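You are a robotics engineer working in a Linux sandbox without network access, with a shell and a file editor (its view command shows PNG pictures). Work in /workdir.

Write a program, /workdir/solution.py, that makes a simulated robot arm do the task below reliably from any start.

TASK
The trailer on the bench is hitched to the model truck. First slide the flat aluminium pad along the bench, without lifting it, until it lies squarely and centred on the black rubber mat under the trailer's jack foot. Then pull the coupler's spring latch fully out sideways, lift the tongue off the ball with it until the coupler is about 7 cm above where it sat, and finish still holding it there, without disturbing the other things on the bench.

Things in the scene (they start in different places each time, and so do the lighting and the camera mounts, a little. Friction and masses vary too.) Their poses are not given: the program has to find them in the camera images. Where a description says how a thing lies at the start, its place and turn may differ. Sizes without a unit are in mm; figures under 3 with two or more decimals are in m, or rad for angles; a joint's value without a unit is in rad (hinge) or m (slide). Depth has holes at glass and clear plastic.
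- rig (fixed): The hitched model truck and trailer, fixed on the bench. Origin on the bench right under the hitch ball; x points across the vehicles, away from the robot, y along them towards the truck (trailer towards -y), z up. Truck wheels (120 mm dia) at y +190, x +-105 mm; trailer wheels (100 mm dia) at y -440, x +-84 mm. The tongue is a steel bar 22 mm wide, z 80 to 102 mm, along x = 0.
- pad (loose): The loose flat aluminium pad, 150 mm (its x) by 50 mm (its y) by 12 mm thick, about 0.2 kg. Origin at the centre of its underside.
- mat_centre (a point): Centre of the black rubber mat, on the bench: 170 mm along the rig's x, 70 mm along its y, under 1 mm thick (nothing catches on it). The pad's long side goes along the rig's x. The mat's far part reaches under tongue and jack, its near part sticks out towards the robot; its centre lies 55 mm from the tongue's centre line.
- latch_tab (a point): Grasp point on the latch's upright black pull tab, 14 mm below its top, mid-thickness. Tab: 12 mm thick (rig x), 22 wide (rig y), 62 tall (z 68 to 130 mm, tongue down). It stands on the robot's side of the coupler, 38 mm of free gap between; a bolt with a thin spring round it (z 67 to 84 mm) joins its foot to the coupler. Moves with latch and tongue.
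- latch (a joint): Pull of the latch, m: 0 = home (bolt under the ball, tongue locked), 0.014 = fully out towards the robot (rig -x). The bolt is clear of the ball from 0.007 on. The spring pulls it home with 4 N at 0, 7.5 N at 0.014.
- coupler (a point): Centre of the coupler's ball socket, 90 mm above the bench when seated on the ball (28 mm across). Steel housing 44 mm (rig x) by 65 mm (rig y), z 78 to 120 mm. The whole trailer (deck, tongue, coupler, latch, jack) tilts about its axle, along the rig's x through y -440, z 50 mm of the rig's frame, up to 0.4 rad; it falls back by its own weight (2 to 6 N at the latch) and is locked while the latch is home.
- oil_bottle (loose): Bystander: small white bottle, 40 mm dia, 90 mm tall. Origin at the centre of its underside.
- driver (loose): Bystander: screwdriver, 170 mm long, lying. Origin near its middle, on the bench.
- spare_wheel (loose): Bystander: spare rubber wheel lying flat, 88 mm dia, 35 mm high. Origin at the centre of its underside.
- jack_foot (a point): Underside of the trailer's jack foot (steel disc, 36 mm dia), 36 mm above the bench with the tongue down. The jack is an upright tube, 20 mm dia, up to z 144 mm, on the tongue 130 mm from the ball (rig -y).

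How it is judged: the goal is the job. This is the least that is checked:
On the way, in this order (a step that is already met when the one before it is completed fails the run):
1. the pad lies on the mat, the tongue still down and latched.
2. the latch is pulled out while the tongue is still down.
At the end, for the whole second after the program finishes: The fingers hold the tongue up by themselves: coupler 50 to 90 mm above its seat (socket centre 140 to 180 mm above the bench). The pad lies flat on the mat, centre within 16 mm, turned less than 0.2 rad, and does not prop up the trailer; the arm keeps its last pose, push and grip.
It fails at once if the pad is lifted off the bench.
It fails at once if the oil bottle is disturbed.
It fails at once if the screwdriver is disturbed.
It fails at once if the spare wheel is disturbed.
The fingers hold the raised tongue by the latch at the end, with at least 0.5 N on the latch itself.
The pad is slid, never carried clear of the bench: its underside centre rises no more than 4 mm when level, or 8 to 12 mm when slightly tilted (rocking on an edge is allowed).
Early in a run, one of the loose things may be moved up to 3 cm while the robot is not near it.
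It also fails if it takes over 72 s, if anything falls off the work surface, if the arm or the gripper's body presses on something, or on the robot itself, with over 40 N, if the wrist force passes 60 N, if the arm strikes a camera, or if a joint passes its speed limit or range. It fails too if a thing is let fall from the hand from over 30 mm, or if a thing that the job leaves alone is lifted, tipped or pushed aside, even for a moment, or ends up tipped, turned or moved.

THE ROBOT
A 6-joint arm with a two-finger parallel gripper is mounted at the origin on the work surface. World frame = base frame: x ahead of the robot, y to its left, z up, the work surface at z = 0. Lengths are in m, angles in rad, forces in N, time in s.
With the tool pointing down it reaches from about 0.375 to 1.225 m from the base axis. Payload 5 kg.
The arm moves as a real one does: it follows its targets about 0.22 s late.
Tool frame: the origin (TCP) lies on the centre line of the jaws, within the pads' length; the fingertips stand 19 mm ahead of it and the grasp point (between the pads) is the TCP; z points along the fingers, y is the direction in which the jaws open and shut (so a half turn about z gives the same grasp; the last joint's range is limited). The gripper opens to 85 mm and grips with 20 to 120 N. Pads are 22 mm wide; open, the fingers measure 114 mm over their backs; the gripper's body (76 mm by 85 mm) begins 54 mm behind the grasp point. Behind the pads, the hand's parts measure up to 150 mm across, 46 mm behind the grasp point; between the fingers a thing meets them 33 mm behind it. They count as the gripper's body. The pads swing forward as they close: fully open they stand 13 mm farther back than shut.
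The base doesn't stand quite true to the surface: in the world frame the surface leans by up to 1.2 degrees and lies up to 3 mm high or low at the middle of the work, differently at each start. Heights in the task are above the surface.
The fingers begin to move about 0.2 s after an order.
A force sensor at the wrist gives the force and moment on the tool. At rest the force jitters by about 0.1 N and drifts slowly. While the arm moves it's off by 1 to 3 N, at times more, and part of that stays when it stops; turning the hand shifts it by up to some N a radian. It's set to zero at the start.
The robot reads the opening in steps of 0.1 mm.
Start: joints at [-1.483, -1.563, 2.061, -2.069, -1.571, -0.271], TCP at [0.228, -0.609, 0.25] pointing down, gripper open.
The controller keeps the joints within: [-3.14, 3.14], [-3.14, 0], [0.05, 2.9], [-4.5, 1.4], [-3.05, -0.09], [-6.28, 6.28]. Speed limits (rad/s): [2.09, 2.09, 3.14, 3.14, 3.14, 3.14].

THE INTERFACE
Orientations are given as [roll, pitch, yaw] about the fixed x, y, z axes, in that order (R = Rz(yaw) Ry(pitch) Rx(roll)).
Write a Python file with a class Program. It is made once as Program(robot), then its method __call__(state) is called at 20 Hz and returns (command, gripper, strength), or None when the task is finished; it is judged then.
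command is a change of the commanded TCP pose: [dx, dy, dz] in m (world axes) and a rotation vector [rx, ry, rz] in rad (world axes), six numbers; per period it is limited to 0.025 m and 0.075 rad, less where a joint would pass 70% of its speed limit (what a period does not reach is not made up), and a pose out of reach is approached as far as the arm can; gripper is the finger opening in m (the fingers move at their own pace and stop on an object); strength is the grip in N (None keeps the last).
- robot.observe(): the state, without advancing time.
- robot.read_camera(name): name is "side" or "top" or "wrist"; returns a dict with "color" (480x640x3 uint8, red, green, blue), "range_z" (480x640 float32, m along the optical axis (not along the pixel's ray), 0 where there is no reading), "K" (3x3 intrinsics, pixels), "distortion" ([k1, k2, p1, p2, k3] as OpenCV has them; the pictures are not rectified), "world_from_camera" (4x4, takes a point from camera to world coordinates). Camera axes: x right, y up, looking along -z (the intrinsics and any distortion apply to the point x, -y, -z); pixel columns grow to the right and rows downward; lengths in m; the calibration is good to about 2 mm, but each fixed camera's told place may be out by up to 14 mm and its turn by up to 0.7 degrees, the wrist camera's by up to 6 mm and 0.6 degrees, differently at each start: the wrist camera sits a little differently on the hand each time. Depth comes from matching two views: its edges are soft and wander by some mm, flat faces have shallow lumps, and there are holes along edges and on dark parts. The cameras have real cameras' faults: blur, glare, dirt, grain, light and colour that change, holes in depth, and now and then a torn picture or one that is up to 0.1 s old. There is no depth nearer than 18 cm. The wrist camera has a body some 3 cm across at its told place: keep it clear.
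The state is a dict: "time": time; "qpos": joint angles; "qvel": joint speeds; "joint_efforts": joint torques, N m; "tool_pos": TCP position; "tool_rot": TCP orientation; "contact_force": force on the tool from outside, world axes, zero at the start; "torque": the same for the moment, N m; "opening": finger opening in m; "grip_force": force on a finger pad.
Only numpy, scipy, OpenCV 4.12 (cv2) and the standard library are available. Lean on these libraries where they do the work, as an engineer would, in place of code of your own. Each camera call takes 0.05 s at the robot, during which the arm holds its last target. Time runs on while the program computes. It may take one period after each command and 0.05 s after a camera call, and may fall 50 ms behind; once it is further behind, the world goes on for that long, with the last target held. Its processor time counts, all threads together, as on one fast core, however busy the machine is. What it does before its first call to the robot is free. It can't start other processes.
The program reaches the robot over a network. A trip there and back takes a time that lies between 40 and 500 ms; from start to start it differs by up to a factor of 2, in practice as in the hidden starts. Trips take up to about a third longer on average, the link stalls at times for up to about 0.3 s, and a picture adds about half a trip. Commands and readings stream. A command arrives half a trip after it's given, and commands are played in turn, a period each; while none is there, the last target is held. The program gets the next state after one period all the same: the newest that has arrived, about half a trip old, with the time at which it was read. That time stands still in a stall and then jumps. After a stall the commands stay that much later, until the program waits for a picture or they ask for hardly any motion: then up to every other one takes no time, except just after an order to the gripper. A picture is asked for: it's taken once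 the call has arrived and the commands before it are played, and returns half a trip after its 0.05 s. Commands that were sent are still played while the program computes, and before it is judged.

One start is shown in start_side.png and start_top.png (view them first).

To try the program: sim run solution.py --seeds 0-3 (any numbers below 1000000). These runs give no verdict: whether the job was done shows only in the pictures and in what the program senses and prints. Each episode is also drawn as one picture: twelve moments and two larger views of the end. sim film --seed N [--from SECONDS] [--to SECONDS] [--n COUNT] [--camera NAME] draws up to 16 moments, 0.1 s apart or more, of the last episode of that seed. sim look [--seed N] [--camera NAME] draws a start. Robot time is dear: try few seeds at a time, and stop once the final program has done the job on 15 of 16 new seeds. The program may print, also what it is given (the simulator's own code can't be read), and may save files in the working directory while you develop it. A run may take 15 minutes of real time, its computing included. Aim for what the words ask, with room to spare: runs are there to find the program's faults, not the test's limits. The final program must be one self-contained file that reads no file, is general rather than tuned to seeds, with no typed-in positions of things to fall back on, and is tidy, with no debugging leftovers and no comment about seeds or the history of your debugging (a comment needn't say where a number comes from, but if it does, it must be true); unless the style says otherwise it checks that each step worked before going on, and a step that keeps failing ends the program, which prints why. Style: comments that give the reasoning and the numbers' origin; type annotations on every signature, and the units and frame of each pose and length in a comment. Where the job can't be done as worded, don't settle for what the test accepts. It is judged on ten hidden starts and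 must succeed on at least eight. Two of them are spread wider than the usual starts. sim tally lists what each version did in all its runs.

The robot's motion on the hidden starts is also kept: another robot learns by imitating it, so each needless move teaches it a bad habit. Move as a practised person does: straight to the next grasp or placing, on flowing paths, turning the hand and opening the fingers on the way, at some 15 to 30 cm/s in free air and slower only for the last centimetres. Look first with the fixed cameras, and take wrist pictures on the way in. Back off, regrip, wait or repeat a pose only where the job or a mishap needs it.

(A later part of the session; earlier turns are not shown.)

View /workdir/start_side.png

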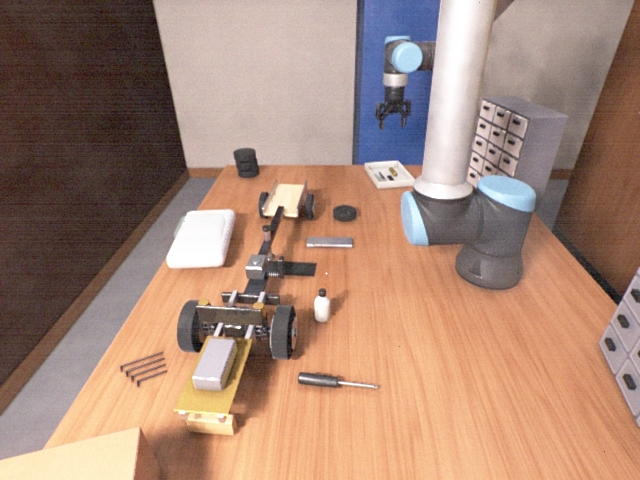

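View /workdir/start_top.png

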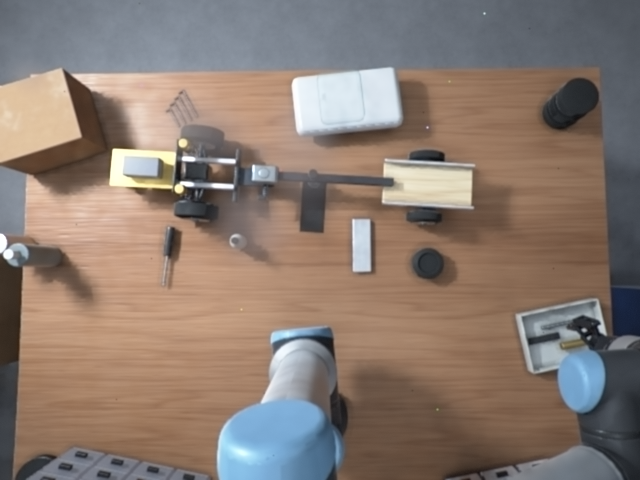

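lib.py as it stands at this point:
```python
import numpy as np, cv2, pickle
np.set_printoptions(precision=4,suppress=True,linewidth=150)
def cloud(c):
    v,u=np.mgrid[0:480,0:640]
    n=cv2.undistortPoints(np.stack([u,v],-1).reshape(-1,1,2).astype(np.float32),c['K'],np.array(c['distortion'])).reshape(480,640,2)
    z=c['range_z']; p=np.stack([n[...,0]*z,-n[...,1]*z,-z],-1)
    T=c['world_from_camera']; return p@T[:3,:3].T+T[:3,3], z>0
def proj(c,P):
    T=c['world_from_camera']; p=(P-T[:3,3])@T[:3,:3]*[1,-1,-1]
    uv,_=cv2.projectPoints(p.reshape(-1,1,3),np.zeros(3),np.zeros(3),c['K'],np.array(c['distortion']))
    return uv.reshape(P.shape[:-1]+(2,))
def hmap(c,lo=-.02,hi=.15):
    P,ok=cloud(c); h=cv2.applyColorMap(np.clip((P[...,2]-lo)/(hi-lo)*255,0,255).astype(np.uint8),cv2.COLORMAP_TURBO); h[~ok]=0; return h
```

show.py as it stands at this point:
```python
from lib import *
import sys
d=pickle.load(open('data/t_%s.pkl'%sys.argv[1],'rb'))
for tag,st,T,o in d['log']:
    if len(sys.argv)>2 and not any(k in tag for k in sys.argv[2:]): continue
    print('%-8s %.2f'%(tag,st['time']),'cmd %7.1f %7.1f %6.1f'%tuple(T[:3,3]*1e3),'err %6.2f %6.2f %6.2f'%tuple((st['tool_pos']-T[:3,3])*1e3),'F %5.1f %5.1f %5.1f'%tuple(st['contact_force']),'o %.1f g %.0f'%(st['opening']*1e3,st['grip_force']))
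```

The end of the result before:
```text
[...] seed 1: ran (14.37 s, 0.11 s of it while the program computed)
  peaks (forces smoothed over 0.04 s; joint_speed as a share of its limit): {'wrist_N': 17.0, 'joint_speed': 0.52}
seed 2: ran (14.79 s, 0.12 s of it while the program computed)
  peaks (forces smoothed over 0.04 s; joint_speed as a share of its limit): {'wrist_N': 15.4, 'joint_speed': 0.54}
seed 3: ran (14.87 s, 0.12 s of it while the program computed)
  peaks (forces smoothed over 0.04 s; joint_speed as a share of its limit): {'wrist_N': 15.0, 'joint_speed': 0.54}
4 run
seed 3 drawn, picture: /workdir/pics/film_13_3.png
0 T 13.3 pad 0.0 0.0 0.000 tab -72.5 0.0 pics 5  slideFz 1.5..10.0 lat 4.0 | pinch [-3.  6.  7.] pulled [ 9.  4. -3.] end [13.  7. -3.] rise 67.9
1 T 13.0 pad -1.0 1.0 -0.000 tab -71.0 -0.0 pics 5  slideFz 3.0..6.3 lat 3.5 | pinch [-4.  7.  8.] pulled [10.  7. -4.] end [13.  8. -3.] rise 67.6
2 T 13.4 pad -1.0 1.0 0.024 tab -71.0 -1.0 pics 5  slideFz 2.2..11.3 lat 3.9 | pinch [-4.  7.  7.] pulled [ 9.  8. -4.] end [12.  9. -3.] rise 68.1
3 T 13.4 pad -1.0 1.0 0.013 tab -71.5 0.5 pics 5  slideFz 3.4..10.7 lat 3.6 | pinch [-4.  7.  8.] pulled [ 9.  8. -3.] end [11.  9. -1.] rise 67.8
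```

View /workdir/pics/film_13_0.png

```bash
cd /workdir; cat > spd.py <<'E'
from lib import *
import sys
d=pickle.load(open('data/t_%s.pkl'%sys.argv[1],'rb'));L=d['log']
im=np.full((500,1500,3),255,np.uint8)
t=np.array([s['time'] for _,s,_,_ in L]);p=np.array([s['tool_pos'] for _,s,_,_ in L]);k=np.r_[True,np.diff(t)>.01];t,p=t[k],p[k]
v=np.linalg.norm(np.diff(p,axis=0),axis=1)/np.diff(t);o=np.array([s['opening'] for _,s,_,_ in L])[k]
for s in range(15): cv2.line(im,(s*100,0),(s*100,500),(220,220,220)); cv2.putText(im,str(s),(s*100,495),0,.5,(0,0,0))
for y,c,tt in((v*1500,(255,0,0),t[1:]),(p[:,2]*1500,(0,150,0),t),(o*3000,(0,0,255),t)): cv2.polylines(im,[np.c_[tt*100,480-y].astype(np.int32)],False,c,2)
for n,c,s in d['pics']: cv2.circle(im,(int(s['time']*100),20),5,(0,0,0),-1)
cv2.imwrite('m.png',im)
E
python3 spd.py $(grep -m1 -oP 'id \K\d+' out.txt); python3 show.py $(grep -m1 -oP 'id \K\d+' out.txt) pull_latch.pinch lift| cut -c1-160 | awk 'NR%2'; sim film --seed 0 --from 6.5 --to 14.5 --n 12 --camera wrist
```

View /workdir/m.png

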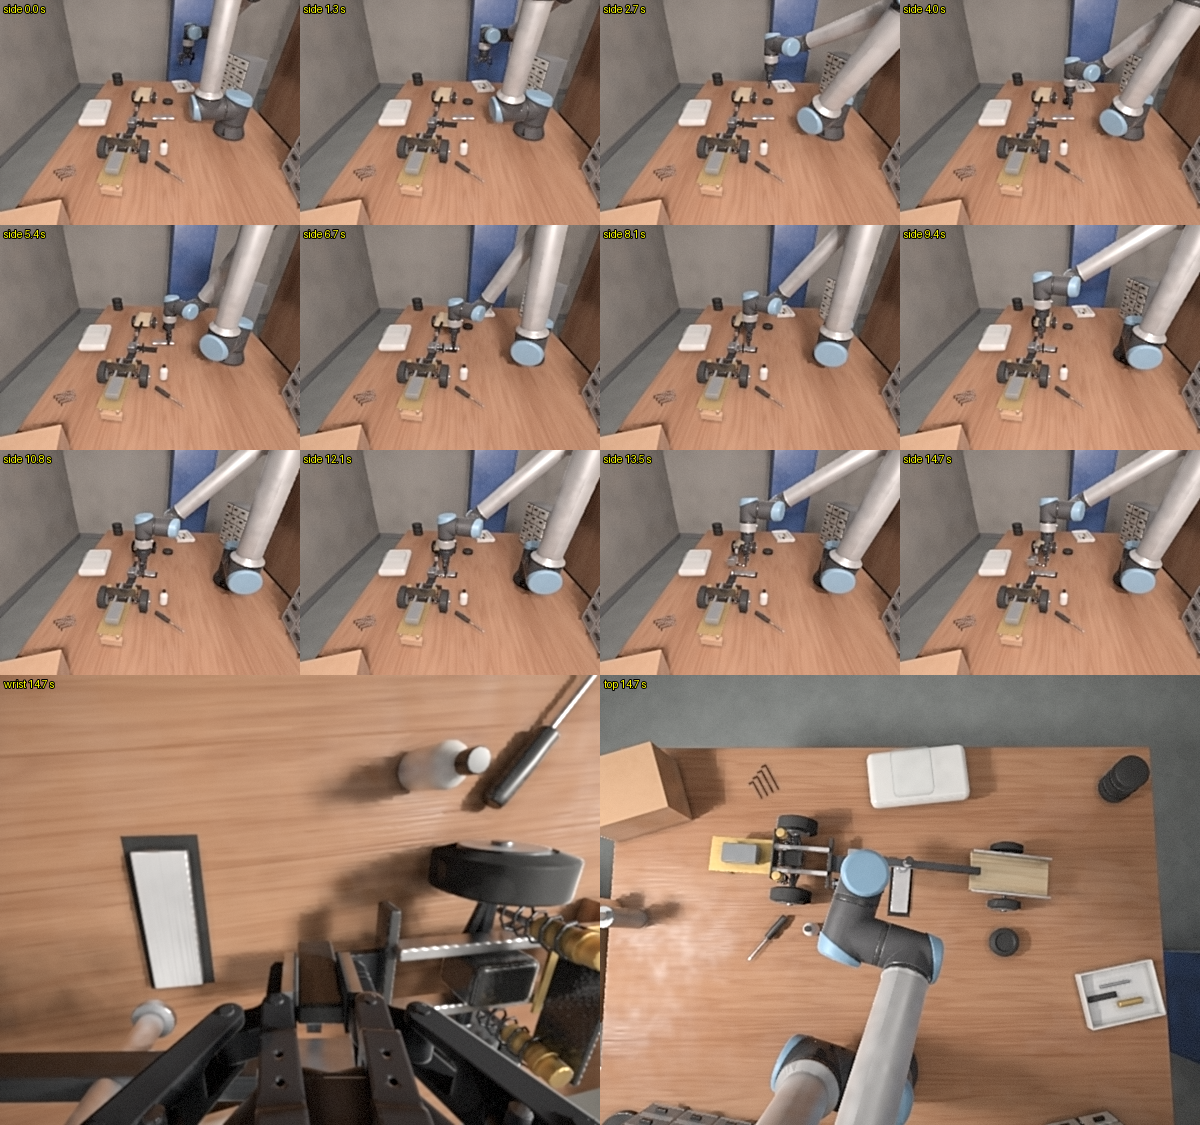

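```text
persist.pull_latch.pinch.settle.wait_for 10.16 cmd   534.5    84.0  118.0 err   0.11  -0.22  16.04 F   3.8  -9.4  -1.0 o 66.0 g 0
persist.pull_latch.pinch.settle.wait_for 10.26 cmd   534.5    84.0  118.0 err   0.08  -0.13   9.99 F   3.1 -10.1  -0.6 o 66.0 g 0
persist.pull_latch.pinch.settle.wait_for 10.35 cmd   534.5    84.0  118.0 err   0.03  -0.07   5.25 F   4.2 -11.2  -0.8 o 66.0 g 0
persist.pull_latch.pinch.wait_for 10.45 cmd   534.5    84.0  118.0 err  -0.07  -0.03   2.11 F   4.0 -10.0  -0.6 o 66.0 g 0
persist.pull_latch.pinch.wait_for 10.56 cmd   534.5    84.0  118.0 err  -0.03  -0.02   0.74 F   4.1 -10.3   0.1 o 66.0 g 0
persist.pull_latch.pinch.wait_for 10.66 cmd   534.5    84.0  118.0 err   0.00  -0.03   0.28 F   4.5 -10.7   0.1 o 66.0 g 0
persist.pull_latch.pinch.wait_for 10.75 cmd   534.5    84.0  118.0 err  -0.01  -0.02   0.11 F   3.9 -10.4   0.2 o 66.0 g 0
persist.pull_latch.pinch.wait_for 10.86 cmd   534.5    84.0  118.0 err   0.01  -0.02   0.05 F   4.2 -10.5   0.1 o 54.2 g 0
persist.pull_latch.pinch.wait_for 10.95 cmd   534.5    84.0  118.0 err   0.04  -0.01   0.05 F   4.2 -10.4   0.1 o 40.4 g 0
persist.pull_latch.pinch.wait_for 11.06 cmd   534.5    84.0  118.0 err   0.00  -0.02   0.01 F   4.3 -10.7   0.0 o 24.0 g 0
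lift_tongue.follow 12.11 cmd   519.2    85.0  119.7 err   0.95   0.35  -1.34 F  14.0  -6.8  -3.3 o 21.1 g 61
lift_tongue.follow 12.21 cmd   519.1    83.6  127.8 err   1.02   1.74  -9.35 F  14.3  -6.7  -3.2 o 21.1 g 61
lift_tongue.follow 12.30 cmd   518.9    81.9  136.8 err   1.16   3.50 -18.34 F  14.8  -6.4  -3.7 o 21.1 g 61
lift_tongue.follow 12.41 cmd   518.8    79.9  145.8 err   1.26   5.22 -25.97 F  15.1  -6.0  -4.3 o 21.1 g 61
lift_tongue.follow 12.51 cmd   518.6    77.8  154.8 err   1.41   6.51 -30.16 F  15.3  -4.8  -4.4 o 21.1 g 61
lift_tongue.follow 12.61 cmd   518.4    75.5  163.7 err   1.51   7.49 -31.87 F  14.9  -3.9  -3.2 o 21.1 g 61
lift_tongue.follow 12.71 cmd   518.2    73.0  172.6 err   1.64   8.28 -32.40 F  15.1  -5.5  -2.7 o 21.1 g 61
lift_tongue.follow 12.80 cmd   517.9    70.4  181.4 err   1.75   9.17 -33.20 F  15.1  -3.6  -2.9 o 21.1 g 61
lift_tongue.follow 12.91 cmd   517.8    68.5  187.2 err   1.73   8.74 -29.47 F  16.3  -3.8  -3.5 o 21.1 g 61
lift_tongue.settle.wait_for 13.01 cmd   517.7    68.4  187.5 err   1.55   6.45 -20.81 F  17.1  -4.6  -2.6 o 21.1 g 61
lift_tongue.settle.wait_for 13.11 cmd   517.7    68.4  187.5 err   1.37   3.96 -12.07 F  17.0  -2.4  -2.4 o 21.1 g 61
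lift_tongue.settle.wait_for 13.20 cmd   517.7    68.4  187.5 err   1.26   2.01  -5.57 F  16.3  -3.4  -1.1 o 21.1 g 61
picture: /workdir/pics/part_0_0.png
```

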